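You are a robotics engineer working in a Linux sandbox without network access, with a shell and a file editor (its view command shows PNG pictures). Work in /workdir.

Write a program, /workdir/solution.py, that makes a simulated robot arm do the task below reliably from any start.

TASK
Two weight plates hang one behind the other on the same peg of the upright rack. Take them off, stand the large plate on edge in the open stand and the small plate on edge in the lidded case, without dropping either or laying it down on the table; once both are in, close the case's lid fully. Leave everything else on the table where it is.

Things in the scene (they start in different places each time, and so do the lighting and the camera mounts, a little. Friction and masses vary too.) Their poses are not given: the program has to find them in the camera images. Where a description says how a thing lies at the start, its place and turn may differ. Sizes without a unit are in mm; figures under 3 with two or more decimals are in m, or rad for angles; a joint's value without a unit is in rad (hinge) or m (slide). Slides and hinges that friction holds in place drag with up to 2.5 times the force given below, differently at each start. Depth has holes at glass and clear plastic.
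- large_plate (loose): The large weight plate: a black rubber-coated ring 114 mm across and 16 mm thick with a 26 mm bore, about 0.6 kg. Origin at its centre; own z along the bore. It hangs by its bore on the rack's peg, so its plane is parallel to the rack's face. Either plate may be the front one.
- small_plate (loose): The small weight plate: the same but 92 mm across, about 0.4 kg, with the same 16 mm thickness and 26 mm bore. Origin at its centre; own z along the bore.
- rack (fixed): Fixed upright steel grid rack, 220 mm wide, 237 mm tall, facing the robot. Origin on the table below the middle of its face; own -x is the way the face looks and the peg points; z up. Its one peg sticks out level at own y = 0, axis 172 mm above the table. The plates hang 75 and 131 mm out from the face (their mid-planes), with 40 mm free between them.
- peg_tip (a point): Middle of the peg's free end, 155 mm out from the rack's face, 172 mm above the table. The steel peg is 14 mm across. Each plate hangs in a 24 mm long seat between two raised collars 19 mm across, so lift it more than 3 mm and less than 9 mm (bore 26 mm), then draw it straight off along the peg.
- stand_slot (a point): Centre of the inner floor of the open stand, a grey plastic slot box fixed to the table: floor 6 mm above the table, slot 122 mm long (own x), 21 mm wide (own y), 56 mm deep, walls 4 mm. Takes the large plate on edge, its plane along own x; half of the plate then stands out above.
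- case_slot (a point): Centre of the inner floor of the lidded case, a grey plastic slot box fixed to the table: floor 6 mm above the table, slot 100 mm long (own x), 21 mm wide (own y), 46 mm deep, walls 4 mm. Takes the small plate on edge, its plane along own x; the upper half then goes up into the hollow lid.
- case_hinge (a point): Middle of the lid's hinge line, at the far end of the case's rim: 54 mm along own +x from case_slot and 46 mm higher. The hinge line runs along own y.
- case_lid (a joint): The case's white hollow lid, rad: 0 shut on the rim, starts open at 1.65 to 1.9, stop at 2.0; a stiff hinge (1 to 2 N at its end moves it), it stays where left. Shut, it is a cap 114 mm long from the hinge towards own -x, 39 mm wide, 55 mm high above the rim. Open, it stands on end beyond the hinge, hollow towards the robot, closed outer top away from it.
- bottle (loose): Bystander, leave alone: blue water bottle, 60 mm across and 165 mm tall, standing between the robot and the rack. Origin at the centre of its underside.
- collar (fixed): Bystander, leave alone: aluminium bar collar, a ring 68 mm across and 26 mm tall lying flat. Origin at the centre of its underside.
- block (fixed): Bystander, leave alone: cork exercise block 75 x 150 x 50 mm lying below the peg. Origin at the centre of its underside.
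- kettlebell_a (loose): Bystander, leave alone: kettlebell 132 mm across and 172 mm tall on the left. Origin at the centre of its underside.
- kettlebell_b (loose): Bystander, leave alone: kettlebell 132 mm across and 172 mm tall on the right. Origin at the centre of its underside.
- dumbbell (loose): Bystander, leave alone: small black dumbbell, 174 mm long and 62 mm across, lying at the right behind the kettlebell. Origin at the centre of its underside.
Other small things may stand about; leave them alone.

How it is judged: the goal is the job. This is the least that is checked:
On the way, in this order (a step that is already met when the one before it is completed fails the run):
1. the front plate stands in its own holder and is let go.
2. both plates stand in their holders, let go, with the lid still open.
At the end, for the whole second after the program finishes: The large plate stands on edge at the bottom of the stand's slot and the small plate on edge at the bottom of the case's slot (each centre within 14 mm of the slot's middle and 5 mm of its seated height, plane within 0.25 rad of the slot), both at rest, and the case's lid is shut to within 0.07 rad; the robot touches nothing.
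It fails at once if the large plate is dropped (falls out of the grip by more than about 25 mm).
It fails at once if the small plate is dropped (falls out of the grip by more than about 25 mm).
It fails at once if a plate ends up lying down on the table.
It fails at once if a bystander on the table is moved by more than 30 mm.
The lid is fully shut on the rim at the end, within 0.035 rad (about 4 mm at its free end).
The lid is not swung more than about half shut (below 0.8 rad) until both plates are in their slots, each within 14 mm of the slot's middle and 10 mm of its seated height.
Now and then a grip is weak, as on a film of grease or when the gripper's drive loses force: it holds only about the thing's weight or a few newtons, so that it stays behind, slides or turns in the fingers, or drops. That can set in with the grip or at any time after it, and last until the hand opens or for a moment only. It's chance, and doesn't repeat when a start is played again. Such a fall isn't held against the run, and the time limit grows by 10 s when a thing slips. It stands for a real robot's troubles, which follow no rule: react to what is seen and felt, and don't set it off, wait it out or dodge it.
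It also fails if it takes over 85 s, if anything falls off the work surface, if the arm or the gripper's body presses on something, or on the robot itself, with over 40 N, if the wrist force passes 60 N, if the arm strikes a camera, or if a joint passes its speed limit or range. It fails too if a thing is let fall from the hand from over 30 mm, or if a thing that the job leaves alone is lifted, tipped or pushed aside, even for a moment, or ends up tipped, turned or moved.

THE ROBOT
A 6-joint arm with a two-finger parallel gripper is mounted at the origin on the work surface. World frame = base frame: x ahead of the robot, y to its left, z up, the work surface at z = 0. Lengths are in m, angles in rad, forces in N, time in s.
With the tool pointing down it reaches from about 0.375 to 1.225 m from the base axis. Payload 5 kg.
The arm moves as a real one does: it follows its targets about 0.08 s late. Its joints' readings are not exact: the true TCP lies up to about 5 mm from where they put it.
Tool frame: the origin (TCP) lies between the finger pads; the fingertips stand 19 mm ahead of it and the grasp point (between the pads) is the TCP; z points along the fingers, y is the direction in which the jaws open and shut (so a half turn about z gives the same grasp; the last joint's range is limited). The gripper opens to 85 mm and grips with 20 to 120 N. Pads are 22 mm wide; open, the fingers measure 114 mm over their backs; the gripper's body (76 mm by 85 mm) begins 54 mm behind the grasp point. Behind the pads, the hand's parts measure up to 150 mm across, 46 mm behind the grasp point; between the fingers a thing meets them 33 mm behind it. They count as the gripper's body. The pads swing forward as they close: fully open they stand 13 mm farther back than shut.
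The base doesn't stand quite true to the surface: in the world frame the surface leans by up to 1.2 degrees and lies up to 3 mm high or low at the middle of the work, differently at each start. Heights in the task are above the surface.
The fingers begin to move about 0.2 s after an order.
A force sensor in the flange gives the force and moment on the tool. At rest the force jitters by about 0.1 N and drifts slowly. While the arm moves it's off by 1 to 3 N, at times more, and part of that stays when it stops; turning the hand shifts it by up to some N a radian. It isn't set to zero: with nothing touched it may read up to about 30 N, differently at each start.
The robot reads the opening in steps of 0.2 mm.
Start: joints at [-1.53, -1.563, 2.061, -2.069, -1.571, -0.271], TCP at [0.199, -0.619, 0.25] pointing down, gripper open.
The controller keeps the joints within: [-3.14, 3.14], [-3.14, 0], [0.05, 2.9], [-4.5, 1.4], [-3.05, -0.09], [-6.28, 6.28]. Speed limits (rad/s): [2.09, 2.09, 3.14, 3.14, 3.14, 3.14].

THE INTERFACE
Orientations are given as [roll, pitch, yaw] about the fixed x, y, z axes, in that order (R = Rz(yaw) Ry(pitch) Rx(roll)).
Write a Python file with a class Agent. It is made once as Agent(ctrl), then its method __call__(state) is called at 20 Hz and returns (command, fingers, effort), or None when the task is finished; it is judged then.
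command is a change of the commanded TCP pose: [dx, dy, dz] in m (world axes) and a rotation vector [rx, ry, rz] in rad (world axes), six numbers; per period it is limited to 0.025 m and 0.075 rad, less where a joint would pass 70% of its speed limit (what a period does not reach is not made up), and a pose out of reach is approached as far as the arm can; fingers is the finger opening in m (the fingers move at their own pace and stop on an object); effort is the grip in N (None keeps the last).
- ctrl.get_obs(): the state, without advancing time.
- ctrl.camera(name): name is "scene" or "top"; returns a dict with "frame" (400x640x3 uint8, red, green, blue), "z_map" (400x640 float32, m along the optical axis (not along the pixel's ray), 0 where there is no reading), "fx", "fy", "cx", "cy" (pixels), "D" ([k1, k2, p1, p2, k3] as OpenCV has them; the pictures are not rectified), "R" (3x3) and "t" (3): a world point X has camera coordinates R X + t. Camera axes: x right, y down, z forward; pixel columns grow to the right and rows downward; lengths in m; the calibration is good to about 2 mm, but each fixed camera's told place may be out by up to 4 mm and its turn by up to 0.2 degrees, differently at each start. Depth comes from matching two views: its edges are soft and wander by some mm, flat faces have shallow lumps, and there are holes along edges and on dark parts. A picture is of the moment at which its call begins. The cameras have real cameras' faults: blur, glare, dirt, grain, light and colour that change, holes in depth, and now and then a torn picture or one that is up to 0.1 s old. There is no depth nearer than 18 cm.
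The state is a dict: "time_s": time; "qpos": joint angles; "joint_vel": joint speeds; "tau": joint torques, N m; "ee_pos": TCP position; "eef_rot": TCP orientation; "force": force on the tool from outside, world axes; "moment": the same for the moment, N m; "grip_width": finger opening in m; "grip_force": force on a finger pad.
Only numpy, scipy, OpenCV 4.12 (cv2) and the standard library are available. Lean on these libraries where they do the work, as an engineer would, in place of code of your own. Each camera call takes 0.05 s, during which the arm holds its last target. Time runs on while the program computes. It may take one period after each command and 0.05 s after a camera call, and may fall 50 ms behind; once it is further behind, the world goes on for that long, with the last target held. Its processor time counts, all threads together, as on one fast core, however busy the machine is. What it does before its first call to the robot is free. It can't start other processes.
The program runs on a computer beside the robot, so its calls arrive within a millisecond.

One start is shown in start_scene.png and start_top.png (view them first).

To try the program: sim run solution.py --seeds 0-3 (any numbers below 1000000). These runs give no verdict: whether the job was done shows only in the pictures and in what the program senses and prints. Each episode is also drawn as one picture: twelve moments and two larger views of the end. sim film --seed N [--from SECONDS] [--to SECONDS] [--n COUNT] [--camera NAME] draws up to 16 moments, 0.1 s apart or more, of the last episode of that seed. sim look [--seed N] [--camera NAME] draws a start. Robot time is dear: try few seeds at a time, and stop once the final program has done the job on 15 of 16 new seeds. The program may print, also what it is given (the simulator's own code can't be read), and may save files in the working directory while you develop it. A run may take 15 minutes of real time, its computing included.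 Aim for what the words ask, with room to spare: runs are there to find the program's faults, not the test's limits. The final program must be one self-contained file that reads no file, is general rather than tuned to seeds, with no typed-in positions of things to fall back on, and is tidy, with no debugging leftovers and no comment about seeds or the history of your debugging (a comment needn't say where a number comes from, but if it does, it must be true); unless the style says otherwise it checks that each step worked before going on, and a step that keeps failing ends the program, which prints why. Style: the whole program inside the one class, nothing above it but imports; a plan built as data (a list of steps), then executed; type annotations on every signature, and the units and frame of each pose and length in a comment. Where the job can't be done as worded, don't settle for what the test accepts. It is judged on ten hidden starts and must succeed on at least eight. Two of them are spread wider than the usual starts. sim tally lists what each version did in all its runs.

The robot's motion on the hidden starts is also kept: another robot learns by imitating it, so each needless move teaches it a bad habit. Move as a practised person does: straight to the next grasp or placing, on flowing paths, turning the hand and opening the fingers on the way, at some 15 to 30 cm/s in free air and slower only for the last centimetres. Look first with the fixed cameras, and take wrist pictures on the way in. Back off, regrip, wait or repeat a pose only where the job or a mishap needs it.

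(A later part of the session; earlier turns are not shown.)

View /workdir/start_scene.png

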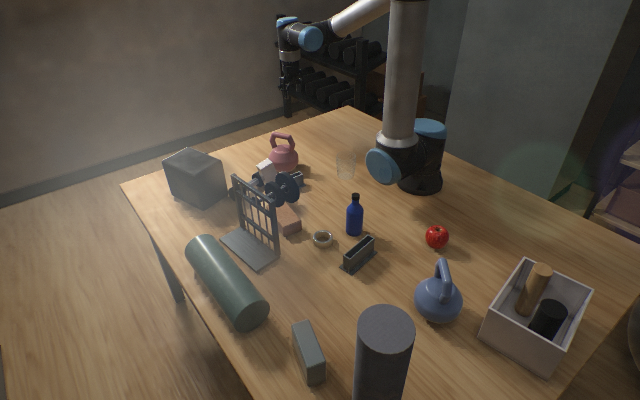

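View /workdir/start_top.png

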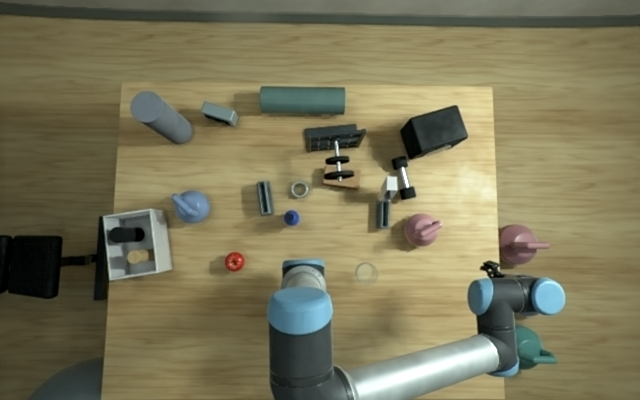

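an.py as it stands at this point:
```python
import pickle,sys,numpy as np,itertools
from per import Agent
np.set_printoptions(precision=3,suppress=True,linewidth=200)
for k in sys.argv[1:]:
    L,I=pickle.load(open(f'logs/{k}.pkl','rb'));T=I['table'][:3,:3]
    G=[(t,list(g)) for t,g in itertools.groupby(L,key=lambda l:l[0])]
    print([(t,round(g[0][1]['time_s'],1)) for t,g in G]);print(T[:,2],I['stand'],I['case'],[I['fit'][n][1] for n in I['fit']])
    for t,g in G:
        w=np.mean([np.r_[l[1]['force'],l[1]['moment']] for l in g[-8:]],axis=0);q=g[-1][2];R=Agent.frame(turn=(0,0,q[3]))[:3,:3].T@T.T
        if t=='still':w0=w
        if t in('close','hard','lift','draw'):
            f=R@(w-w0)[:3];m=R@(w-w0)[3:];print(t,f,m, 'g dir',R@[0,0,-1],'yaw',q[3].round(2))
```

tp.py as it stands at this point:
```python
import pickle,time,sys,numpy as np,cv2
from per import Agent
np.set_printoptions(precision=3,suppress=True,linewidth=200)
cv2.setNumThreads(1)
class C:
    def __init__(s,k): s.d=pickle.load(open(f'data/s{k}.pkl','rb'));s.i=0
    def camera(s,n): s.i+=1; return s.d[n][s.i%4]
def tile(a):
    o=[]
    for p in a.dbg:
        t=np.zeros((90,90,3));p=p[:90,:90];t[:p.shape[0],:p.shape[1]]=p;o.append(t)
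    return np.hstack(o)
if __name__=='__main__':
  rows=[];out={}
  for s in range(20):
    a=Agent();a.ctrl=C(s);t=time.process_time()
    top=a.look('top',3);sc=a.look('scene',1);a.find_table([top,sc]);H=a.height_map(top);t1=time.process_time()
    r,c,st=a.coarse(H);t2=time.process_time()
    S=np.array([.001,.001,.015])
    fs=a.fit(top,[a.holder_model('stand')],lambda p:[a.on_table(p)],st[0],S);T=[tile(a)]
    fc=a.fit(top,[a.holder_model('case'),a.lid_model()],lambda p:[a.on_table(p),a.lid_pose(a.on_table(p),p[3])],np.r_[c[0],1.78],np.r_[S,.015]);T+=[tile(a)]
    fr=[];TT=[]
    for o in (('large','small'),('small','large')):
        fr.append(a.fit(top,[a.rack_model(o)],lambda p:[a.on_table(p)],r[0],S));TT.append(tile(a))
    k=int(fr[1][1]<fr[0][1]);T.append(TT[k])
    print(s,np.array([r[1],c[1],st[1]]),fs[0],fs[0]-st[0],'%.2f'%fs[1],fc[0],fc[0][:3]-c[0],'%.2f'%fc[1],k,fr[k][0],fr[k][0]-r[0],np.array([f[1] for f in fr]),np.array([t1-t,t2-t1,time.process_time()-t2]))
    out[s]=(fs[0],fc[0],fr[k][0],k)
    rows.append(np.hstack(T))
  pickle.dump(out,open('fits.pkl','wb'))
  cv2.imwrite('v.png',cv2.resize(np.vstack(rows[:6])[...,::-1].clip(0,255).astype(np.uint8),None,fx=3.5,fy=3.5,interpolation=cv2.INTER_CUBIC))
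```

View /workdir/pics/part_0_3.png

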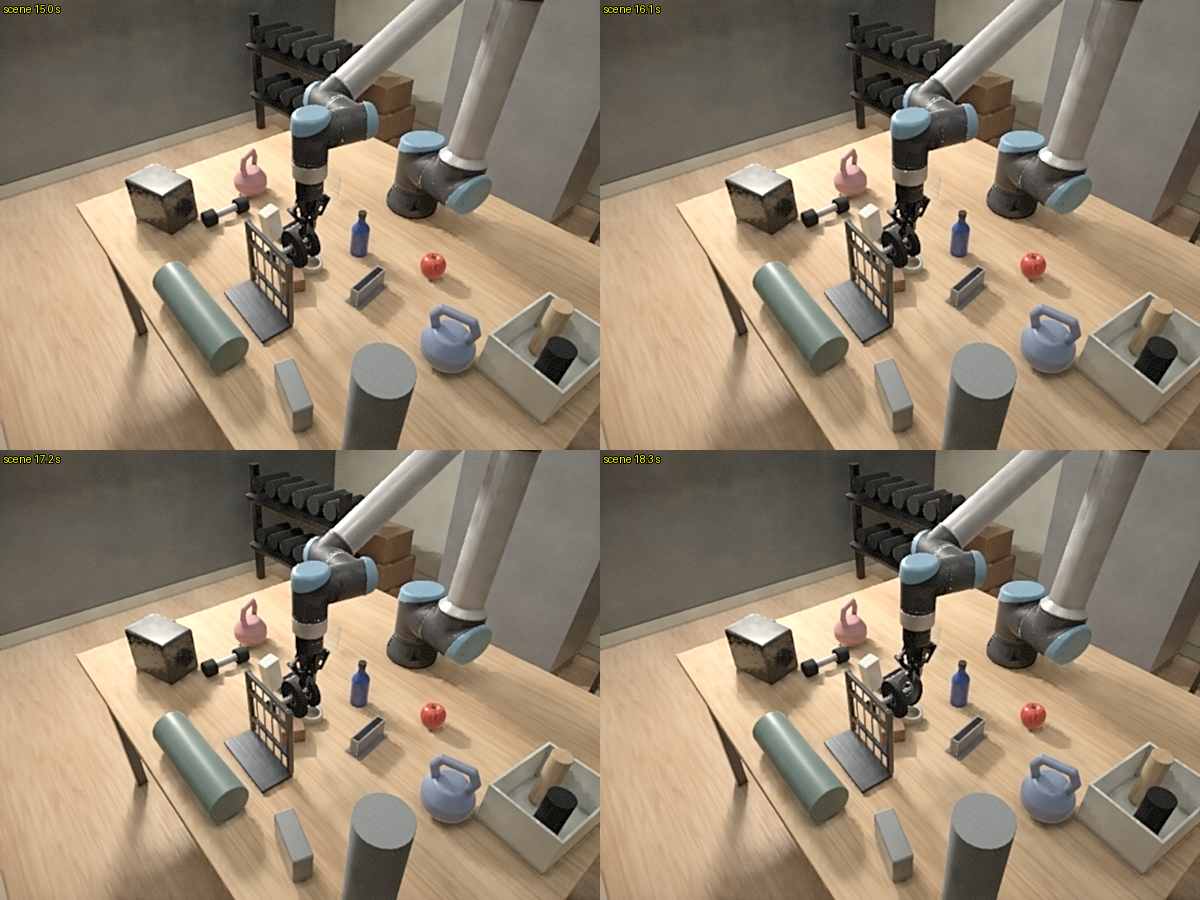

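```bash
cd /workdir; cat > solution.py <<'E'
from collections import deque
from functools import partial
from itertools import product
from typing import Any, Callable, Generator, Optional, Sequence

import cv2
import numpy as np
from scipy.interpolate import BPoly
from scipy.ndimage import gaussian_filter1d
from scipy.spatial.transform import Rotation


class Agent:
    """Takes two weight plates off a peg, stands them in their holders and shuts the case.

    The fixed cameras find the rack and the holders once; touch does the rest.

    Lengths are in m, angles in rad, forces in N, moments in N m and times in s throughout.
    The table frame is the world frame leaned and raised onto the measured work surface.
    A "place" is [x, y, yaw] of a thing standing on the surface, in the table frame.
    A "pose" is [x, y, z, yaw] of the TCP in the table frame, the fingers pointing down.
    The hand's axes are the table's turned by that yaw: the jaws open along y, z is up.
    """

    Array = np.ndarray
    View = dict[str, Any]
    Model = list[list[Array]]  # groups of faces that share a colour, from far to near
    Command = tuple[Array, float, float]
    Action = Generator[Command, None, Optional[str]]  # ends with None, or with what went wrong
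    Step = tuple[str, Callable[[], Action], int]  # name, action, tries

    # Plates and rack; lengths in m, in the rack's frame.
    THICK = 0.016
    RADIUS = {"large": 0.057, "small": 0.046}
    HOLDER = {"large": "stand", "small": "case"}
    SEATS = (0.131, 0.075)  # front and rear plate, out from the face
    PEG_LENGTH, PEG_RADIUS, PEG_Z = 0.155, 0.007, 0.172
    HANG_Z = 0.166  # centre of a hanging plate
    RACK_HALF, RACK_TOP = 0.110, 0.237

    # Holders; lengths in m, in the holder's frame.
    SLOT_LENGTH = {"stand": 0.122, "case": 0.100}
    RIM_Z = {"stand": 0.062, "case": 0.052}
    SLOT_WIDTH, WALL, FLOOR_Z = 0.021, 0.004, 0.006
    HINGE = (0.054, 0.0, 0.052)
    LID_LENGTH, LID_WIDTH, LID_HEIGHT = 0.114, 0.039, 0.055

    # Hand; lengths in m.
    TIP, PAD_HALF = 0.019, 0.011  # fingertips ahead of the TCP, half a pad's width
    LEVER = 0.31  # from the force sensor down to a held plate
    GRASP_Z = {"large": 0.210, "small": 0.206}  # TCP above the table, fingertips clear of the peg
    OPEN_ON_PEG, OPEN_IN_SLOT, OPEN_ON_LID = 0.041, 0.032, 0.062
    LIFT = 0.0063  # centres the bore on the peg
    EFFORT = 20.0  # N; light, so that a plate gives in the fingers if it is bumped

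    # Motion.
    PERIOD = 0.05  # s
    CRUISE, ACCEL = 0.30, 0.8  # m/s, m/s^2
    DRAW_SPEED, ENTRY_SPEED, TOUCH_SPEED = 0.06, 0.028, 0.010  # m/s
    TURN_RADIUS = 0.23  # m of path that one rad of yaw counts for
    MARGIN = 0.03  # m, clearance sought in free air
    BUMP = 15.0  # N, a force that stops a free move
    UP = np.array([0.0, 0.0, 1.0, 0.0])

    # Height map; lengths in m, in the table frame.
    AREA = (0.22, 1.02, -0.60, 0.60)  # x from, x to, y from, y to
    CELL = 0.004
    MIDDLE_X = 0.60

    def __init__(self, ctrl: Any) -> None:
        cv2.setNumThreads(1)
        self.ctrl = ctrl
        self.state: dict[str, Any] = {}
        self.wrenches: deque = deque(maxlen=60)  # recent [force, moment], world axes
        self.table = np.eye(4)  # table frame in the world frame
        self.target = np.eye(4)  # commanded TCP in the world frame
        self.pose = np.zeros(4)  # commanded pose
        self.fingers = 0.085  # commanded opening, m
        self.places: dict[str, np.ndarray] = {}  # of the rack, the stand and the case, as seen
        self.lid_angle = 0.0  # rad
        self.hanging: dict[str, float] = {}  # plates on the peg, front first: m out from the face
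        self.clutter = np.zeros((0, 3))  # tops of the bystanders, m, table frame
        self.shift = np.zeros(2)  # from where a thing is seen to where the arm meets it, m, table frame
        self.off_centre = 0.0  # held plate's centre from the TCP, m along the hand's x
        self.program = self.run()

    def __call__(self, state: dict[str, Any]) -> Optional[Command]:
        self.state = state
        self.wrenches.append(np.r_[state["force"], state["moment"]])
        return next(self.program, None)

    # ------------------------------------------------------------------ the plan

    def run(self) -> Generator[Command, None, None]:
        """Looks, builds the plan and works through it."""
        for _ in range(3):
            fault = self.survey()
            if not fault:
                break
        else:
            print(f"Giving up on finding the things: {fault}.")
            return
        for name, action, tries in self.build_plan():
            for _ in range(tries):
                fault = yield from action()
                if not fault:
                    break
                print(f"Could not {name}: {fault}.")
            else:
                print(f"Giving up: unable to {name}.")
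                return
        print("Both plates are in their holders and the lid is shut.")

    def build_plan(self) -> list[Step]:
        plan: list[Agent.Step] = []
        for plate in self.hanging:
            holder = self.HOLDER[plate]
            plan += [
                (f"take the {plate} plate off the peg", partial(self.take, plate), 4),
                (f"carry the {plate} plate to the {holder}", partial(self.carry, plate), 1),
                (f"lower the {plate} plate into the {holder}", partial(self.insert, plate), 1),
                (f"let go of the {plate} plate", partial(self.open_fingers, self.OPEN_IN_SLOT), 2),
            ]
        return plan + [("shut the lid", self.shut_lid, 2)]

    # ------------------------------------------------------------------ plates

    def take(self, plate: str) -> Action:
        """Grips a plate by its top, lifts it clear of the collars and draws it off the peg."""
        rack = self.places["rack"]
        outward = -self.heading(rack[2])
        grasp = np.r_[rack[:2] + self.shift, self.GRASP_Z[plate], self.nearest_yaw(rack[2] + np.pi / 2)]
        grasp += self.hanging[plate] * outward
        self.fingers = self.OPEN_ON_PEG
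        if np.linalg.norm(self.pose - grasp) > 0.04:
            route = self.arch(self.pose + 0.035 * self.UP, self.UP, grasp + 0.045 * self.UP)
            path = self.timed([(route, self.CRUISE), ([grasp + 0.025 * self.UP], self.CRUISE), ([grasp], 0.08)])
        else:
            path = self.timed([([grasp], 0.04)])
        if fault := (yield from self.follow(path)):
            return fault

        self.fingers = 0.0
        yield from self.hold(5)
        empty = np.r_[self.mean_wrench(3)[:3], self.mean_wrench(8)[3:]]
        fault = yield from self.settle_grip(empty, self.THICK)
        centring = self.pose - grasp
        self.shift += centring[:2]
        fault = fault or (yield from self.draw_off(plate, empty, outward))
        if fault:
            self.hanging[plate] += (self.pose - grasp - centring) @ outward
            yield from self.open_fingers(self.OPEN_ON_PEG)
            return fault
        del self.hanging[plate]
        self.shift += self.off_centre * self.heading(self.pose[3])[:2]
        return None

    def draw_off(self, plate: str, empty: Array, outward: Array) -> Action:
        """Lifts and draws the gripped plate; `empty` is the empty hand's wrench, world axes."""
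        for pose in self.timed([([self.pose + self.LIFT * self.UP], 0.025)]):
            yield self.command(pose)
        yield from self.hold(4)
        weight = -self.in_hand(self.mean_wrench(3) - empty)[2]
        if not 2.0 < weight < 10.0:
            return f"it does not hang free in the fingers ({weight:.1f} N)"

        loaded = self.mean_wrench(3)
        travel = self.PEG_LENGTH + self.THICK / 2 + 0.010 - self.hanging[plate]
        path = self.timed([([self.pose + travel * outward], self.DRAW_SPEED)], last=self.DRAW_SPEED)
        moments, borne = [self.in_hand(loaded - empty)[4]], 0
        for stride in np.diff(np.vstack([self.pose, path]), axis=0):
            felt = self.in_hand(self.wrenches[-1] - loaded)
            push = self.side_force(felt)
            borne = borne + 1 if felt[2] > 0.7 * weight else 0
            if abs(push[1]) > 6.0 or borne >= 3:
                yield from self.stop()
                return "it caught on the peg"
            moments.append(self.in_hand(self.wrenches[-1] - empty)[4])
            give = self.give(np.array([push[0], 0.0, self.beyond(felt[2], 3.0), 0.0]))
            yield self.command(self.pose + stride + give)
        gravity = self.in_hand(np.array([0.0, 0.0, -1.0, 0.0, 0.0, 0.0]))
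        self.off_centre = float(np.clip(np.median(moments) / weight + 0.29 * gravity[0], -0.012, 0.012))
        return None

    def seated_pose(self, plate: str) -> Array:
        """The pose at which the held plate stands in the middle of its slot."""
        slot = self.places[self.HOLDER[plate]]
        yaw = self.nearest_yaw(slot[2])
        z = self.FLOOR_Z + self.RADIUS[plate] + self.GRASP_Z[plate] - self.HANG_Z
        return np.r_[slot[:2] + self.shift, z, yaw] - self.off_centre * self.heading(yaw)

    def carry(self, plate: str) -> Action:
        """Swings the plate from the peg's tip to just above its slot, without stopping."""
        depth = self.RIM_Z[self.HOLDER[plate]] - self.FLOOR_Z
        rim = self.seated_pose(plate) + depth * self.UP
        route = self.arch(self.pose, -self.heading(self.places["rack"][2]), rim + 0.035 * self.UP, plate)
        path = self.timed([(route, self.CRUISE), ([rim + 0.016 * self.UP], self.CRUISE)],
                          first=self.DRAW_SPEED, last=self.ENTRY_SPEED)
        return (yield from self.follow(path, holding=True))

    def insert(self, plate: str) -> Action:
        """Lowers the plate to the slot's floor, stepping sideways if it lands on a wall."""
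        floor = self.seated_pose(plate)[2]
        rim = floor + self.RIM_Z[self.HOLDER[plate]] - self.FLOOR_Z
        aim, across = self.pose.copy(), self.heading(self.pose[3] + np.pi / 2)
        offset, untried = 0.0, [0.004, -0.004, 0.008, -0.008, 0.012, -0.012]  # m across the slot
        while True:
            side = yield from self.pass_rim(rim)
            if side is None:
                return (yield from self.lower_to_floor(floor))
            if not untried:
                return "it keeps landing on the rim"
            landed = self.pose[2]
            floor, rim = floor + max(landed - rim - 0.002, 0.0), max(landed - 0.002, rim)
            if offset == 0.0 and side > 0:
                untried = [-step for step in untried]
            offset = untried.pop(0)
            beside = np.r_[(aim + offset * across)[:2], landed + 0.002, aim[3]]
            for pose in self.timed([([self.pose + 0.002 * self.UP, beside], 0.03)], rounding=0.0005):
                yield self.command(pose)

    def pass_rim(self, rim: float) -> Generator[Command, None, Optional[float]]:
        """Goes down past `rim`, the TCP height (m, table frame) at which the plate enters the slot.

        Returns None once it is in, else where it touched, in m along the hand's y.
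        """
        while self.pose[2] > rim - 0.004:
            free = self.mean_wrench(4, skip=2)
            if self.in_hand(self.wrenches[-1] - free)[2] > 4.0:
                yield self.command(self.pose)
                yield from self.hold(2)
                felt = self.in_hand(self.mean_wrench(3) - free)
                yield from self.stop()
                return float((felt[3] - 0.345 * felt[1]) / max(felt[2], 1.0))
            speed = self.ENTRY_SPEED if self.pose[2] > rim + 0.002 else 1.5 * self.TOUCH_SPEED
            yield self.command(self.pose - speed * self.PERIOD * self.UP)
        return None

    def lower_to_floor(self, floor: float) -> Action:
        """Slides the plate down the slot, yielding to its walls; `floor` is the seated TCP height, m."""
        free, heights = self.mean_wrench(6), []
        while self.state["grip_width"] > self.THICK / 2:
            felt = self.in_hand(self.wrenches[-1] - free)
            push, left = self.side_force(felt), self.measured_pose()[2] - floor
            heights.append(left)
            stalled = len(heights) > 16 and heights[-16] - left < 0.001
            if (felt[2] > 4.0 and left < 0.002) or left < -0.004 or (stalled and left < 0.028):
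                yield from self.stop()
                return None
            if stalled:
                return f"it sticks {1000 * left:.0f} mm above the floor"
            speed = np.interp(left, (0.002, 0.005, 0.018, 0.026), (self.TOUCH_SPEED, 0.028, 0.028, 0.05))
            speed *= np.clip(1.0 - self.beyond(felt[2], 2.0) / 6.0, 0.0, 1.0)
            if felt[2] > 12.0:
                yield from self.stop()
                continue
            give = self.give(np.r_[push, 0.0, self.beyond(felt[5], 0.04)])
            yield self.command(self.pose - speed * self.PERIOD * self.UP + give)
        return None if self.pose[2] - floor < 0.04 else "it left the fingers at the rim"

    # ------------------------------------------------------------------ lid

    def lid_arc(self, pinch: bool) -> Array:
        """Poses that swing the lid nearly shut, pushing its top from behind or pinching its sides."""
        case = self.places["case"]
        angle = np.linspace(self.lid_angle, 0.09, 40)
        along, up = (0.100, 0.046) if pinch else (0.094, self.LID_HEIGHT)  # m, on the lid from its hinge
        x = up * np.sin(angle) - along * np.cos(angle)
        z = up * np.cos(angle) + along * np.sin(angle)
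        if not pinch:
            corner = up * np.sin(angle) - self.LID_LENGTH * np.cos(angle)
            x, z = np.maximum(x, corner) + self.PAD_HALF, z + self.TIP
            x, z = np.r_[x[0] + 0.014, x], np.r_[z[0], z]
        origin = np.r_[case[:2] + self.shift, 0.0, self.nearest_yaw(case[2])]
        return origin + np.outer(x + self.HINGE[0], self.heading(case[2])) + np.outer(z + self.HINGE[2], self.UP)

    def shut_lid(self) -> Action:
        """Swings the lid over, presses it onto the rim and lifts the hand away."""
        things = self.obstacles(lid=False)
        room = self.clearance(self.lid_arc(False), things, 0.0).min()
        pinch = bool(room < 0.012 and self.clearance(self.lid_arc(True), things, self.OPEN_ON_LID).min() > room)
        arc = self.lid_arc(pinch)
        above = arc[0] + 0.04 * self.UP
        for pose in (leave := self.timed([([self.pose + 0.03 * self.UP], 0.15)], last=0.15)):
            yield self.command(pose)
        self.fingers = self.OPEN_ON_LID if pinch else 0.0
        route = [(self.arch(leave[-1], self.UP, above), self.CRUISE), (arc[:1], 0.12)]
        swing = [(arc[:-4], 0.13), (arc[-4:], 0.05)]
        if pinch:
            fault = yield from self.follow(self.timed(route, first=0.15))
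            fault = fault or (yield from self.pinch_and_swing(swing))
        else:
            fault = yield from self.follow(self.timed(route + swing, first=0.15, last=self.TOUCH_SPEED), limit=22.0)
        fault = fault or (yield from self.press_lid(arc[-1, 2] - 0.0085))
        if pinch:
            yield from self.open_fingers(self.OPEN_ON_LID)
        for pose in self.timed([([self.pose + 0.06 * self.UP], 0.2)]):
            yield self.command(pose)
        yield from self.hold(2)
        return fault

    def pinch_and_swing(self, swing: list[tuple[Array, float]]) -> Action:
        """Grips the lid and leads it along `swing` (legs of poses and speed), yielding to the hinge."""
        start = self.pose.copy()
        self.fingers = 0.0
        yield from self.hold(5)
        empty = self.mean_wrench(3)
        if fault := (yield from self.settle_grip(empty, self.LID_WIDTH)):
            return fault
        path = self.timed([(poses + self.pose - start, 0.7 * speed) for poses, speed in swing], last=self.TOUCH_SPEED)
        for stride in np.diff(np.vstack([self.pose, path]), axis=0):
            force = self.in_hand(self.wrenches[-1] - empty)[:3]
            if np.linalg.norm(force) > 35.0:
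                yield from self.stop()
                return "it jams"
            yield self.command(self.pose + stride + self.give(np.r_[self.beyond(force, 4.0), 0.0]))
        return None

    def press_lid(self, shut: float) -> Action:
        """Presses down until the lid meets the rim, due at the TCP height `shut` (m, table frame)."""
        rest = self.mean_wrench(3)
        while self.in_hand(self.wrenches[-1] - rest)[2] < 10.0:
            if self.pose[2] < shut - 0.009:
                return "it was not felt under the fingers"
            yield self.command(self.pose - self.TOUCH_SPEED * self.PERIOD * self.UP)
        yield from self.stop()
        return None

    # ------------------------------------------------------------------ hand and touch

    def settle_grip(self, empty: Array, width: float) -> Action:
        """Lets the closing hand centre itself on a thing `width` m thick."""
        for _ in range(24):
            push = self.side_force(self.in_hand(self.wrenches[-1] - empty))[1]
            if self.state["grip_force"] > 0.6 * self.EFFORT and abs(push) < 4.0:
                break
            yield self.command(self.pose + self.give(np.array([0.0, 2.0 * push, 0.0, 0.0])))
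        yield from self.hold(1)
        if abs(self.state["grip_width"] - width) > 0.004:
            return f"the fingers stopped at {1000 * self.state['grip_width']:.0f} mm"
        return None

    def open_fingers(self, width: float) -> Action:
        """Opens to `width` m and waits until the pads are clear."""
        self.fingers = width
        for _ in range(20):
            yield self.command(self.pose)
            if self.state["grip_width"] > width - 0.008:
                return None
        return "the fingers do not open"

    def mean_wrench(self, count: int, skip: int = 0) -> Array:
        """Mean of `count` readings before the latest `skip`, world axes."""
        return np.mean(list(self.wrenches)[::-1][skip:skip + count], axis=0)

    def in_hand(self, wrench: Array) -> Array:
        """[force, moment] from world axes to the hand's axes."""
        axes = self.table[:3, :3] @ self.frame(turn=(0, 0, self.pose[3]))[:3, :3]
        return (wrench.reshape(2, 3) @ axes).ravel()

    def side_force(self, felt: Array) -> Array:
        """Force along the hand's x and y, from the moment, which is far steadier than the force."""
        return self.beyond(np.array([-felt[4], felt[3]]) / self.LEVER, 0.5)

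    def give(self, load: Array) -> Array:
        """One period's change of pose that yields to [fx, fy, fz, mz] in the hand's axes."""
        x, y, z, yaw = np.clip(load * (2.5e-5, 2.5e-5, 1e-5, 0.01), -0.001, 0.001)
        return x * self.heading(self.pose[3]) + y * self.heading(self.pose[3] + np.pi / 2) + (0, 0, z, yaw)

    @staticmethod
    def beyond(value: Any, band: float) -> Any:
        """The part of `value` outside +-`band`."""
        return value - np.clip(value, -band, band)

    # ------------------------------------------------------------------ moving

    def command(self, pose: Array) -> Command:
        """The order that takes the commanded TCP to `pose`."""
        goal = self.table @ self.frame(pose[:3], (0, 0, pose[3])) @ self.frame(turn=(np.pi, 0, 0))
        turn = Rotation.from_matrix(goal[:3, :3] @ self.target[:3, :3].T).as_rotvec()
        change = np.r_[goal[:3, 3] - self.target[:3, 3], turn]
        self.pose, self.target = np.array(pose), goal
        return change, self.fingers, self.EFFORT

    def measured_pose(self) -> Array:
        """Where the arm is, with the commanded yaw."""
        return np.r_[self.apply(np.linalg.inv(self.table), self.state["ee_pos"]), self.pose[3]]

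    def hold(self, periods: int) -> Action:
        for _ in range(periods):
            yield self.command(self.pose)

    def stop(self) -> Action:
        """Pulls the target back to where the lagging arm is, so that it presses no further."""
        yield self.command(self.measured_pose())

    def follow(self, path: Array, holding: bool = False, limit: float = BUMP) -> Action:
        """Goes through the poses of `path`, one a period, unless the force jumps by `limit` N."""
        level = self.wrenches[-1][:3]
        for pose in path:
            force = self.wrenches[-1][:3]
            if np.linalg.norm(force - level) > limit:
                back = self.measured_pose() - self.pose
                yield self.command(self.pose + 1.5 * back)
                return "the hand ran into something"
            if holding and self.state["grip_width"] < self.THICK / 2:
                return "it slipped out of the fingers"
            level = level + 0.1 * (force - level)
            yield self.command(pose)
        return None

    def timed(self, legs: Sequence[tuple[Any, float]], first: float = 0.0, last: float = 0.0,
              rounding: float = 0.003) -> Array:
        """Poses, one a period, from the present one along legs of (poses, top speed in m/s).

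        `first` and `last` are the speeds at the ends; corners are rounded over about `rounding` m.
        """
        scale = np.array([1.0, 1.0, 1.0, self.TURN_RADIUS])
        knots = np.vstack([self.pose, *(poses for poses, _ in legs)]) * scale
        tops = np.concatenate([np.full(len(poses), speed) for poses, speed in legs])
        reached = np.r_[0.0, np.cumsum(np.linalg.norm(np.diff(knots, axis=0), axis=1) + 1e-7)]
        count = max(round(reached[-1] / 0.0005), 40)
        along, spacing = np.linspace(0.0, reached[-1], count, retstep=True)
        points = np.column_stack([np.interp(along, reached, column) for column in knots.T])
        padded = np.pad(points, ((count, count), (0, 0)), "reflect", reflect_type="odd")
        points = gaussian_filter1d(padded, min(rounding / spacing, count / 5), axis=0)[count:-count]

        bend = np.linalg.norm(np.gradient(np.gradient(points, spacing, axis=0), spacing, axis=0), axis=1)
        squared = np.minimum(tops[np.searchsorted(reached[1:-1], along)] ** 2, self.ACCEL / (bend + 1e-9))
        squared[[0, -1]] = first ** 2, last ** 2
        gain = 2 * self.ACCEL * along
        squared = gain + np.minimum.accumulate(squared - gain)
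        squared = np.minimum.accumulate((squared + gain)[::-1])[::-1] - gain
        speed = np.sqrt(np.maximum(squared, 0.0))
        times = np.r_[0.0, np.cumsum(2 * spacing / (speed[1:] + speed[:-1]))]
        ticks = np.linspace(0.0, times[-1], int(np.ceil(times[-1] / self.PERIOD)) + 1)[1:]
        return np.column_stack([np.interp(ticks, times, column) for column in points.T]) / scale

    def arch(self, start: Array, leaving: Array, end: Array, plate: Optional[str] = None) -> Array:
        """Poses of the shortest smooth arch that keeps the hand, and the `plate` in it, clear.

        It sets off from `start` in the direction `leaving` and comes down onto `end`.
        """
        things = self.obstacles()
        low, high = np.minimum(start, end)[:2] - 0.12, np.maximum(start, end)[:2] + 0.12
        things = things[((things[:, :2] > low) & (things[:, :2] < high)).all(axis=1)]
        share = np.linspace(0.0, 1.0, 121)
        turned = np.clip((share - 0.15) / 0.7, 0.0, 1.0)
        yaws = start[3] + (end[3] - start[3]) * turned ** 2 * (3 - 2 * turned)
        lead, level = start + 0.025 * leaving, max(start[2], end[2])
        best, least = None, np.inf
        for rise, fall in product((0.02, 0.07, 0.12, 0.18, 0.26), repeat=2):
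            crest = np.r_[end[:2], level + fall, 0.0]
            controls = np.array([start, lead, np.r_[lead[:2], level + rise, 0.0], crest, (crest + end) / 2, end])
            poses = np.column_stack([BPoly(controls[:, None, :3], [0.0, 1.0])(share), yaws])
            gaps = self.clearance(poses[::5], things, self.fingers, plate)
            cost = np.linalg.norm(np.diff(poses[:, :3], axis=0), axis=1).sum()
            cost += 0.15 * (np.maximum(1.0 - gaps / self.MARGIN, 0.0) ** 2).sum()
            if cost < least:
                best, least = poses, cost
        return best

    def clearance(self, poses: Array, things: Array, opening: float, plate: Optional[str] = None) -> Array:
        """For each pose, the gap in m between the hand (with its plate) and posts topped by `things`."""
        offset = (np.vstack([things, (9.0, 9.0, 0.0)]) - poses[:, None, :3]).astype(np.float32)
        cos, sin = np.cos(poses[:, 3:]).astype(np.float32), np.sin(poses[:, 3:]).astype(np.float32)
        x = np.abs(cos * offset[..., 0] + sin * offset[..., 1])
        y = np.abs(cos * offset[..., 1] - sin * offset[..., 0])
        z = offset[..., 2]
        # Fingers, links and body: half sizes in the hand's x and y, and underside above the TCP.
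        parts = ((self.PAD_HALF, opening / 2 + 0.015, -self.TIP), (0.02, 0.064 + 0.13 * opening, 0.03),
                 (0.038, 0.043, 0.054))
        gaps = [np.maximum(np.maximum(x - half_x, y - half_y), under - z) for half_x, half_y, under in parts]
        if plate:
            below = np.maximum(self.HANG_Z - self.GRASP_Z[plate] - z, 0.0)
            gaps.append(np.maximum(np.sqrt(x * x + below * below) - self.RADIUS[plate], y - self.THICK / 2))
        return np.min([gap.min(axis=1) for gap in gaps], axis=0)

    def obstacles(self, lid: bool = True) -> Array:
        """Tops of everything that stands in the way, m, table frame."""
        rack = [(0.0, y, self.RACK_TOP) for y in np.linspace(-self.RACK_HALF, self.RACK_HALF, 15)]
        rack += [(x, 0.0, self.PEG_Z + 0.01) for x in np.linspace(-self.PEG_LENGTH, 0.0, 12)]
        for (plate, out), angle in product(self.hanging.items(), np.linspace(0.0, np.pi, 9)):
            rack.append((-out, self.RADIUS[plate] * np.cos(angle), self.HANG_Z + self.RADIUS[plate] * np.sin(angle)))
        things = [self.clutter, self.apply(self.standing(self.places["rack"]), rack)]
        if lid:
            end = product([-self.LID_LENGTH], np.linspace(-0.5, 0.5, 3) * self.LID_WIDTH,
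                          np.linspace(0.0, self.LID_HEIGHT, 4))
            things.append(self.apply(self.lid_frame(self.places["case"], self.lid_angle), list(end)))
        return np.vstack(things) + np.r_[self.shift, 0.0]

    def nearest_yaw(self, yaw: float) -> float:
        """Of the yaws that give the same grasp, the nearest that the last joint can reach."""
        yaw += np.pi * round((self.pose[3] - yaw) / np.pi)
        return yaw - np.pi * np.sign(yaw) if abs(yaw) > 5.2 else yaw

    # ------------------------------------------------------------------ frames

    @staticmethod
    def frame(origin: Sequence[float] = (0, 0, 0), turn: Sequence[float] = (0, 0, 0)) -> Array:
        """A 4x4 transform from an origin (m) and a rotation vector (rad)."""
        matrix = np.eye(4)
        matrix[:3, :3] = cv2.Rodrigues(np.array(turn, float))[0]
        matrix[:3, 3] = origin
        return matrix

    @staticmethod
    def apply(transform: Array, points: Any) -> Array:
        return np.asarray(points) @ transform[:3, :3].T + transform[:3, 3]

    @staticmethod
    def heading(yaw: float) -> Array:
        """The level unit step of a pose in the direction `yaw`."""
        return np.array([np.cos(yaw), np.sin(yaw), 0.0, 0.0])

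    def standing(self, place: Array) -> Array:
        """A thing's own frame in the table frame."""
        return self.frame((place[0], place[1], 0.0), (0.0, 0.0, place[2]))

    def lid_frame(self, case: Array, angle: float) -> Array:
        """The lid's frame (origin on the hinge) in the table frame."""
        return self.standing(case) @ self.frame(self.HINGE, (0.0, angle, 0.0))

    # ------------------------------------------------------------------ seeing

    def survey(self) -> Optional[str]:
        """Finds the table, the rack, the plates' order, the holders and the bystanders."""
        top, scene = self.look("top"), self.look("scene")
        self.find_table([top, scene])
        self.target[:3, :3] = Rotation.from_euler("xyz", self.state["eef_rot"]).as_matrix()
        self.target[:3, 3] = self.state["ee_pos"]
        self.pose[3] = self.state["eef_rot"][2]
        self.pose = self.measured_pose()

        heights = self.height_map(top)
        tops = np.column_stack([np.argwhere(heights > 0.07) * self.CELL + self.AREA[::2], heights[heights > 0.07]])
        rough = self.find_roughly(heights)
        for name, (_, score) in rough.items():
            if score < 0.5:
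                return f"nothing looks like the {name}"
        self.hanging = self.find_order(tops, rough["rack"][0])

        differences = []
        for name, (place, _) in rough.items():
            seen = self.fit(top, name, np.r_[place, 1.78] if name == "case" else place)
            if np.linalg.norm(seen[:2] - place[:2]) > 0.025:
                return f"depth and colour disagree about the {name}"
            self.places[name] = seen[:3]
            if name == "case":
                self.lid_angle = float(np.clip(seen[3], 1.6, 2.0))
            differences.append((self.fit(scene, name, seen) - seen)[:2])
        # Each camera's told place is a little out, so the truth lies between the two.
        self.shift = 0.4 * np.clip(np.median(differences, axis=0), -0.015, 0.015)
        self.clutter = self.find_clutter(tops)
        return None

    def look(self, name: str) -> View:
        """Three pictures merged into one, which rids it of torn frames and much of the grain."""
        shots = [self.ctrl.camera(name) for _ in range(3)]
        view = dict(shots[0])
        a, b, c = (shot["frame"] * np.float32(128.0 / shot["frame"][::4, ::4].mean()) for shot in shots)
        view["frame"] = np.maximum(np.minimum(a, b), np.minimum(np.maximum(a, b), c))
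        depths = np.array([shot["z_map"] for shot in shots])
        view["z_map"] = depths.sum(axis=0) / np.maximum((depths > 0).sum(axis=0), 1)
        view["K"] = np.array([[view["fx"], 0, view["cx"]], [0, view["fy"], view["cy"]], [0, 0, 1]])
        view["eye"] = -view["R"].T @ view["t"]  # m, world frame
        return view

    @staticmethod
    def cloud(view: View, stride: int = 1) -> Array:
        """The depth readings as points, m, world frame."""
        depth = view["z_map"][::stride, ::stride]
        rows, columns = np.nonzero(depth)
        pixels = stride * np.column_stack([columns, rows]).astype(np.float32)
        rays = cv2.undistortPoints(pixels[:, None], view["K"], view["D"])[:, 0]
        return (np.column_stack([rays, np.ones(len(rays))]) * depth[rows, columns, None] - view["t"]) @ view["R"]

    def find_table(self, views: list[View]) -> None:
        """Sets the table frame, and rescales each view's depth to agree with it."""
        planes = []  # slope in x, slope in y, height in m at the middle of the work; world frame
        for view in views:
            points = self.cloud(view, 4)
            points = points[((points[:, :2] > self.AREA[::2]) & (points[:, :2] < self.AREA[1::2])).all(axis=1)]
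            basis = np.column_stack([points[:, 0] - self.MIDDLE_X, points[:, 1], np.ones(len(points))])
            plane = np.zeros(3)
            for band in (0.03, 0.015, 0.01, 0.008):
                near = np.abs(points[:, 2] - basis @ plane) < band
                plane = np.linalg.lstsq(basis[near], points[near, 2], rcond=None)[0]
            planes.append(plane)
        slope_x, slope_y, height = np.mean(planes, axis=0)
        height *= 0.15  # depth is out by more than the surface can be
        self.table = self.frame((self.MIDDLE_X, 0, height), (slope_y, -slope_x, 0)) @ self.frame((-self.MIDDLE_X, 0, 0))
        for view, plane in zip(views, planes):
            view["z_map"] *= (view["eye"][2] - height) / (view["eye"][2] - plane[2])

    def height_map(self, view: View) -> Array:
        """Height above the table in m for each cell of AREA, -1 where unseen."""
        points = self.apply(np.linalg.inv(self.table), self.cloud(view))
        shape = np.rint(np.subtract(self.AREA[1::2], self.AREA[::2]) / self.CELL).astype(int)
        heights = np.full(shape, -1.0, np.float32)
        cells = np.rint((points[:, :2] - self.AREA[::2]) / self.CELL).astype(int)
        inside = ((cells >= 0) & (cells < shape)).all(axis=1)
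        np.maximum.at(heights, tuple(cells[inside].T), points[inside, 2].astype(np.float32))
        return np.where(heights > -1.0, heights, cv2.dilate(heights, np.ones((3, 3))))

    def find_roughly(self, heights: Array) -> dict[str, tuple[Array, float]]:
        """Place and match score of the rack and the holders, from their shapes in the height map."""
        tall, lid, low, raised = (0.185, 0.26), (0.13, 0.185), (0.02, 0.07), (0.02, 9.0)  # m
        rack, rack_score = self.match(heights, {tall: [
            (0.07, 0.086, 0, 0.11, 1), (-0.008, 0.008, 0, 0.04, 0.5), (-0.064, -0.048, 0, 0.04, 0.5),
            (-0.07, 0.05, 0.07, 0.11, -1), (0.025, 0.055, 0.015, 0.07, -1), (-0.11, -0.08, 0, 0.07, -1)]})
        rack[:2] += self.SEATS[1] * self.heading(rack[2])[:2]  # the pattern is centred on the rear plate
        case = self.match(heights, {
            low: [(-0.054, 0.054, 0, 0.015, 1)], lid: [(0.075, 0.12, 0, 0.016, 1)],
            raised: [(-0.054, 0.054, 0.026, 0.042, -1), (-0.08, -0.064, 0, 0.02, -0.5)]})
        others = heights.copy()
        row, column = np.rint((case[0][:2] - self.AREA[::2]) / self.CELL).astype(int).tolist()
        cv2.circle(others, (column, row), round(0.05 / self.CELL), 0.0, -1)
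        stand = self.match(others, {
            low: [(-0.065, 0.065, 0, 0.015, 1)],
            raised: [(-0.065, 0.065, 0.026, 0.042, -1), (-0.091, -0.075, 0, 0.02, -0.5), (0.075, 0.091, 0, 0.02, -0.5)]})
        return {"rack": (rack, rack_score), "case": case, "stand": stand}

    def match(self, heights: Array, pattern: dict[tuple, list[tuple]]) -> tuple[Array, float]:
        """The place where a pattern scores best, and that score.

        For each band of heights the pattern lists patches (x from, x to, |y| from, |y| to, weight),
        in m in the thing's own frame; a patch scores its weight times the share of it in the band.
        """
        grid_x, grid_y = np.mgrid[-34:35, -34:35] * self.CELL
        images = [((heights > low) & (heights < high)).astype(np.float32) for low, high in pattern]
        place, best = np.zeros(3), -np.inf
        for yaw in np.linspace(-0.9, 0.9, 19):
            x = np.cos(yaw) * grid_x + np.sin(yaw) * grid_y
            y = np.abs(np.cos(yaw) * grid_y - np.sin(yaw) * grid_x)
            score = np.zeros_like(heights)
            for image, patches in zip(images, pattern.values()):
                kernel = np.zeros(x.shape, np.float32)
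                for x0, x1, y0, y1, weight in patches:
                    patch = (x > x0) & (x < x1) & (y >= y0) & (y < y1)
                    kernel += weight * patch / patch.sum()
                score += cv2.filter2D(image, -1, kernel, borderType=cv2.BORDER_CONSTANT)
            _, peak, _, cell = cv2.minMaxLoc(score)
            if peak > best:
                place, best = np.r_[np.array(cell[::-1]) * self.CELL + self.AREA[::2], yaw], peak
        return place, best

    def find_order(self, tops: Array, rack: Array) -> dict[str, float]:
        """Which plate hangs in which seat: more of the large one stands above the peg."""
        x, y, z = self.apply(np.linalg.inv(self.standing(rack)), tops).T
        front, rear = (np.maximum(z - self.PEG_Z, 0.0)[(np.abs(x + seat) < 0.018) & (np.abs(y) < 0.07)].sum()
                       for seat in self.SEATS)
        return dict(zip(("large", "small") if front > rear else ("small", "large"), self.SEATS))

    def find_clutter(self, tops: Array) -> Array:
        """Thins out `tops` (m, table frame), leaving out the rack, the lid and the robot."""
        x, y, _ = self.apply(np.linalg.inv(self.standing(self.places["rack"])), tops).T
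        known = ((np.abs(x - 0.04) < 0.07) & (np.abs(y) < 0.135)) | ((np.abs(x + 0.08) < 0.09) & (np.abs(y) < 0.075))
        x, y, _ = self.apply(np.linalg.inv(self.standing(self.places["case"])), tops).T
        known |= (np.abs(x - 0.095) < 0.075) & (np.abs(y) < 0.042)
        known |= (np.hypot(*tops[:, :2].T) < 0.3) | (np.hypot(*(tops[:, :2] - self.pose[:2]).T) < 0.2)
        tops = tops[~known]
        tops = tops[np.argsort(-tops[:, 2])]
        return tops[np.unique(np.floor(tops[:, :2] / 0.012), axis=0, return_index=True)[1]]

    def fit(self, view: View, name: str, guess: Array) -> Array:
        """Refines a place (and the case's lid angle) until the thing's drawn model matches the picture.

        Gauss-Newton, from blurred to sharp; the faces' colours are solved for at each step.
        """
        models = self.models(name, self.apply(np.linalg.inv(self.table @ self.standing(guess)), view["eye"]))
        groups = [group for model in models for group in model]
        labels = [label for label, group in enumerate(groups) for _ in group]
        ends = np.cumsum([len(face) for group in groups for face in group])
        starts = np.r_[0, ends[:-1]]
        corners = [np.vstack([face for group in model for face in group]) for model in models]
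        rotation, fine, count = cv2.Rodrigues(view["R"])[0], 5, len(groups)

        def project(values: np.ndarray) -> np.ndarray:
            frames = [self.standing(values)] + [self.lid_frame(values, angle) for angle in values[3:]]
            points = np.vstack([self.apply(self.table @ frame, own) for frame, own in zip(frames, corners)])
            return cv2.projectPoints(points, rotation, view["t"], view["K"], view["D"])[0][:, 0]

        low = np.maximum(project(guess).min(axis=0).astype(int) - 9, 0)
        high = project(guess).max(axis=0).astype(int) + 11
        picture = view["frame"][low[1]:high[1], low[0]:high[0]]
        rows, columns = picture.shape[:2]
        if min(rows, columns) < 20:
            return guess
        bins = ((np.arange(rows * fine) // fine)[:, None] * columns + np.arange(columns * fine) // fine) * (count + 1)

        def cover(values: np.ndarray, blur: float) -> np.ndarray:
            """Each pixel's share of each group of faces and, last, of the background."""
            pixels = (project(values) - low + 0.5) * fine - 0.5
            a, b = pixels[starts + 1] - pixels[starts], pixels[ends - 1] - pixels[starts]
            canvas = np.full(bins.shape, count, np.uint8)
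            pixels = np.rint(16 * pixels).astype(np.int32)
            for face in np.nonzero(a[:, 0] * b[:, 1] < a[:, 1] * b[:, 0])[0]:
                cv2.fillConvexPoly(canvas, pixels[starts[face]:ends[face]], labels[face], cv2.LINE_8, 4)
            shares = np.bincount((bins + canvas).ravel(), minlength=rows * columns * (count + 1))
            return cv2.GaussianBlur(shares.reshape(rows, columns, -1).astype(np.float32) / fine ** 2, (0, 0), blur)

        values, steps = np.array(guess), np.array([0.001, 0.001, 0.015, 0.015])[:len(guess)]
        for extra in (1.8, 0.0):  # added blur, pixels
            blur = float(np.hypot(extra, 0.75))
            image = cv2.GaussianBlur(picture, (0, 0), extra) if extra else picture
            for _ in range(5):
                shares = cover(values, blur)
                clear, used = (shares[..., -1] > 0.97).astype(np.float32) + 1e-6, shares[..., -1] < 0.99
                behind = cv2.GaussianBlur(image * clear[..., None], (0, 0), 1.5)[used]
                behind /= cv2.GaussianBlur(clear, (0, 0), 1.5)[used][:, None]
                faces, wanted = shares[used][:, :-1], image[used] - shares[used][:, -1:] * behind
                solve = np.linalg.solve(faces.T @ faces + 0.02 * np.eye(count), faces.T)
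                colours = solve @ wanted
                error = wanted - faces @ colours
                size = np.linalg.norm(error, axis=1, keepdims=True)
                weight = 1.0 / np.hypot(1.0, size / (2 * np.median(size)))
                changes = np.array([(cover(values + step, blur) - cover(values - step, blur))[used] / 2
                                    for step in np.diag(steps)])
                slopes = changes[..., :-1] @ colours + changes[..., -1:] * behind
                slopes = (slopes - faces @ (solve @ slopes)) * weight
                move = np.linalg.lstsq(slopes.reshape(len(steps), -1).T, (error * weight).ravel(), rcond=None)[0]
                values += np.clip(move, -5.0, 5.0) * steps
                if np.abs(move).max() < (0.5 if extra else 0.1):
                    break
        return values

    # ------------------------------------------------------------------ models, m, in each thing's own frame

    def models(self, name: str, eye: Array) -> list[Model]:
        """A thing's rigid parts, as seen from `eye`."""
        if name == "rack":
            return [self.rack_model(eye)]
        length, width = self.SLOT_LENGTH[name] + 2 * self.WALL, self.SLOT_WIDTH + 2 * self.WALL
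        foot = self.block((-length / 2 - 0.004, length / 2 + 0.004), (-width / 2 - 0.012, width / 2 + 0.012), (0, 0.003))
        holder = [foot] + self.hollow_box(length, width, (0.003, self.RIM_Z[name]), self.FLOOR_Z)
        if name == "stand":
            return [holder]
        flip = self.frame((-self.LID_LENGTH / 2, 0, self.LID_HEIGHT), (np.pi, 0, 0))
        lid = self.hollow_box(self.LID_LENGTH, self.LID_WIDTH, (0.0, self.LID_HEIGHT), self.WALL)
        return [holder, [[self.apply(flip, face) for face in group] for group in lid]]

    def rack_model(self, eye: Array) -> Model:
        half, post = self.RACK_HALF, 0.014
        bars = [face for z in (0.069, 0.171, 0.229)
                for face in self.block((0.004, 0.014), (post - half, half - post), (z - 0.006, z + 0.006))]
        sides = (-half, half - post) if eye[1] > 0 else (half - post, -half)
        posts = [[face] for y in sides for face in self.block((0.004, 0.020), (y, y + post), (0.0, self.RACK_TOP))]
        parts, inner = [(0.0, [bars] + posts)], 0.0  # each with its x, to sort them by
        for plate, seat in reversed(self.hanging.items()):
            back, front = self.THICK / 2 - seat, -self.THICK / 2 - seat
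            parts.append((back + 0.01, [self.disc(self.PEG_RADIUS, (back, inner), self.PEG_Z, 8)]))
            parts.append((-seat, [self.disc(self.RADIUS[plate], (front, back), self.HANG_Z, 24)]))
            inner = front
        parts.append((-self.PEG_LENGTH, [self.disc(self.PEG_RADIUS, (-self.PEG_LENGTH, inner), self.PEG_Z, 8)]))
        order = np.argsort([-abs(x - eye[0]) for x, _ in parts])
        foot = self.block((0.004, 0.106), (-half, half), (0.0, 0.010))
        return [foot] + [group for index in order for group in parts[index][1]]

    def hollow_box(self, length: float, width: float, z: tuple[float, float], floor: float) -> Model:
        """An open box: its inside, its outside and its rim."""
        x, y = np.array([-length, length]) / 2, np.array([-width, width]) / 2
        wall = np.array([self.WALL, -self.WALL])
        *outer, a = self.block(x, y, z)
        *inner, b = self.block(x + wall, y + wall, (floor, z[1]))
        rim = np.stack([a, np.roll(a, -1, axis=0), np.roll(b, -1, axis=0), b], axis=1)
        return [[face[::-1]] for face in inner] + [[face] for face in outer] + [list(rim)]

    def block(self, x: Sequence[float], y: Sequence[float], z: Sequence[float]) -> list[Array]:
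        return self.prism(np.array([(x[0], y[0]), (x[1], y[0]), (x[1], y[1]), (x[0], y[1])]), z)

    def disc(self, radius: float, x: Sequence[float], z: float, sides: int) -> list[Array]:
        """A cylinder along x, its axis at the height z."""
        angle = np.linspace(0.0, 2 * np.pi, sides, endpoint=False)
        faces = self.prism(radius * np.column_stack([np.cos(angle), np.sin(angle)]), x)
        return [face[:, [2, 0, 1]] + (0.0, 0.0, z) for face in faces]

    @staticmethod
    def prism(outline: Array, z: Sequence[float]) -> list[Array]:
        """Bottom, sides and top, each with its corners anticlockwise seen from outside."""
        low, high = (np.column_stack([outline, np.full(len(outline), level)]) for level in z)
        sides = np.stack([low, np.roll(low, -1, axis=0), np.roll(high, -1, axis=0), high], axis=1)
        return [low[::-1], *sides, high]
E
cat > off.py <<'E'
import pickle,time,sys,numpy as np,glob
from solution import Agent
np.set_printoptions(precision=3,suppress=True,linewidth=200)
class C:
    def __init__(s,k): s.d=pickle.load(open(f'data/s{k}.pkl','rb'));s.i=0
    def camera(s,n): s.i+=1; return s.d[n][s.i%4]
for s in range(20):
    c=C(s);a=Agent(c);a.state=c.d['state'];t=time.process_time();f=a.survey();t1=time.process_time()-t
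    out=[];tm=0;mx=0
    def arch(*k):
        global tm,mx
        t=time.process_time();r=a.arch(*k);p=a.timed([(r,.3)]);tm=max(tm,time.process_time()-t)
        mx=max(mx,abs(np.diff(p[:,3])).max())
        out.append('%3.0f/%3.0f/%.1f'%(a.clearance(r,a.obstacles(),a.fingers,*k[3:]).min()*1000,r[:,2].max()*1000,len(p)*.05));a.pose=r[-1]
    for p in list(a.hanging):
        rk=a.places['rack'];o=-a.heading(rk[2]);g=np.r_[rk[:2]+a.shift,a.GRASP_Z[p],a.nearest_yaw(rk[2]+np.pi/2)];a.fingers=.041
        arch(a.pose+.035*a.UP,a.UP,g+o*a.hanging[p]+.045*a.UP);del a.hanging[p];a.pose=g+o*.173+.006*a.UP;a.fingers=0
        e=a.seated_pose(p);arch(a.pose,o,e+(a.RIM_Z[a.HOLDER[p]]+.029)*a.UP,p);a.pose=e
        out.append('[%3.0f]'%(a.clearance(e[None],a.obstacles(False),.032)[0]*1000))
    r=[a.clearance(a.lid_arc(k),a.obstacles(False),w).min()*1000 for k,w in((False,0),(True,.062))]
    arch(a.pose+.03*a.UP,a.UP,a.lid_arc(False)[0]+.04*a.UP)
    print(f'{s:2}',f,'%.2f %.3f %.3f'%(t1,tm,mx),*out,'lid %.0f %.0f'%tuple(r),a.places['stand'],a.places['case'],a.shift)
E
export OPENBLAS_NUM_THREADS=1; python3 off.py
```

```text
 0 None 0.69 0.006 0.059  20/309/3.4  10/292/2.6 [ 39]  13/289/2.7  10/245/2.0 [ 69]  20/235/2.7 lid 26 23 [ 0.498  0.234 -0.162] [ 0.489 -0.345  0.091] [-0.005 -0.002]
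 1 None 0.74 0.005 0.050  20/297/3.2  10/320/2.1 [ 51]  13/289/2.1  10/245/1.9 [275]  -9/328/3.0 lid -12 9 [ 0.346 -0.294 -0.298] [ 0.437  0.256 -0.136] [ 0.003 -0.002]
 2 None 0.66 0.006 0.060  20/314/3.0  10/292/2.1 [ 94]  13/289/2.4  10/245/2.1 [100]  20/236/2.1 lid 38 35 [ 0.485  0.21  -0.196] [ 0.428 -0.207  0.188] [-0.002  0.003]
 3 None 0.61 0.006 0.059  20/312/3.4  10/273/2.1 [119]  13/289/2.4  10/245/1.9 [ 76]  20/243/2.1 lid 35 71 [0.459 0.217 0.131] [ 0.471 -0.133  0.099] [0.    0.001]
 4 None 0.67 0.006 0.054  13/314/3.5  10/245/2.5 [ 32]  20/261/2.7  10/257/1.9 [ 51]  21/233/1.5 lid 55 44 [ 0.408 -0.298 -0.187] [0.485 0.298 0.227] [-0.003 -0.003]
 5 None 0.62 0.006 0.050  20/311/3.1  10/292/2.3 [ 57]  13/289/2.6  10/310/1.9 [ 39]  20/244/2.6 lid 50 38 [ 0.43  -0.292  0.2  ] [ 0.49   0.239 -0.314] [ 0.001 -0.003]
 6 None 0.62 0.006 0.054  20/299/3.1  10/293/2.4 [ 11]  11/289/2.6  10/310/2.4 [108]  20/238/2.4 lid 17 9 [0.489 0.238 0.197] [ 0.385 -0.278  0.19 ] [ 0.002 -0.   ]
 7 None 0.67 0.006 0.055  13/315/3.4  10/310/2.1 [ 77]  20/261/2.1  10/257/1.8 [ 61]  21/229/1.5 lid 76 61 [ 0.528 -0.23  -0.001] [0.463 0.243 0.06 ] [-0.004 -0.   ]
 8 None 0.74 0.006 0.050  20/297/3.1  10/257/1.9 [ 51]  13/289/2.2  10/245/1.9 [111]  21/234/2.6 lid 59 52 [ 0.4    0.196 -0.264] [ 0.455 -0.257 -0.263] [0.003 0.001]
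 9 None 0.65 0.005 0.058  20/294/3.2  10/257/2.1 [100]  13/289/2.5  10/245/2.4 [ 94]  21/237/2.8 lid 47 84 [ 0.354 -0.325  0.029] [ 0.47   0.216 -0.12 ] [-0.002  0.002]
10 None 0.70 0.006 0.061  20/304/3.6  10/257/2.6 [ 35]  13/289/2.8  10/245/1.7 [ 58]  21/223/2.6 lid 50 33 [0.421 0.201 0.213] [ 0.419 -0.296 -0.053] [0.001 0.002]
11 None 0.69 0.006 0.059  20/300/3.1  10/292/2.3 [ 35]  13/289/2.5  10/245/2.0 [ 88]  20/234/1.9 lid 42 31 [0.417 0.127 0.073] [ 0.38  -0.179  0.135] [ 0.002 -0.   ]
12 None 0.63 0.006 0.053  13/319/3.5  10/262/2.3 [ 25]  20/261/2.7  10/293/1.9 [ 50]  -3/327/2.0 lid -17 15 [ 0.372 -0.335 -0.055] [ 0.426  0.274 -0.157] [-0.    -0.001]
13 None 0.65 0.006 0.048  13/321/3.2  10/245/2.1 [ 56]  20/261/2.6  10/293/2.2 [ 53]  20/212/1.3 lid 42 31 [ 0.403  0.308 -0.072] [ 0.417 -0.356  0.237] [-0.004 -0.001]
14 None 0.61 0.006 0.048  20/303/3.2  10/257/2.0 [ 31]  13/289/2.4  10/245/2.2 [ 33]  20/243/3.0 lid 40 35 [ 0.473 -0.329 -0.062] [0.426 0.284 0.282] [0.001 0.001]
15 None 0.65 0.006 0.056  13/315/3.2  10/245/1.9 [ 38]  20/261/2.4  10/292/2.2 [ 57]  19/243/1.5 lid 19 35 [0.351 0.286 0.309] [ 0.468 -0.176 -0.072] [0.002 0.001]
16 None 0.64 0.006 0.058  13/314/3.0  10/283/2.1 [ 58]  20/261/2.2  10/257/2.1 [ 62]  20/234/1.4 lid 61 47 [ 0.477 -0.261 -0.03 ] [0.47  0.206 0.251] [0.003 0.003]
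17 None 0.76 0.006 0.052  13/330/3.4  10/245/2.1 [ 90]  20/261/2.5  10/292/1.9 [ 92]  20/233/1.4 lid 26 35 [ 0.419 -0.233  0.196] [ 0.426  0.18  -0.313] [ 0.003 -0.003]
18 None 0.63 0.006 0.054  13/328/3.0  10/245/2.1 [ 47]  20/261/2.4  10/278/2.4 [133]  20/240/1.4 lid 121 117 [ 0.359 -0.313  0.049] [0.508 0.225 0.147] [-0.001 -0.001]
19 None 0.69 0.006 0.039  13/329/3.5  10/245/2.4 [  7]  15/261/2.7  10/305/2.9 [ 62]  20/237/1.4 lid 17 6 [ 0.378 -0.342  0.128] [ 0.596 -0.42  -0.215] [-0.002 -0.   ]
```

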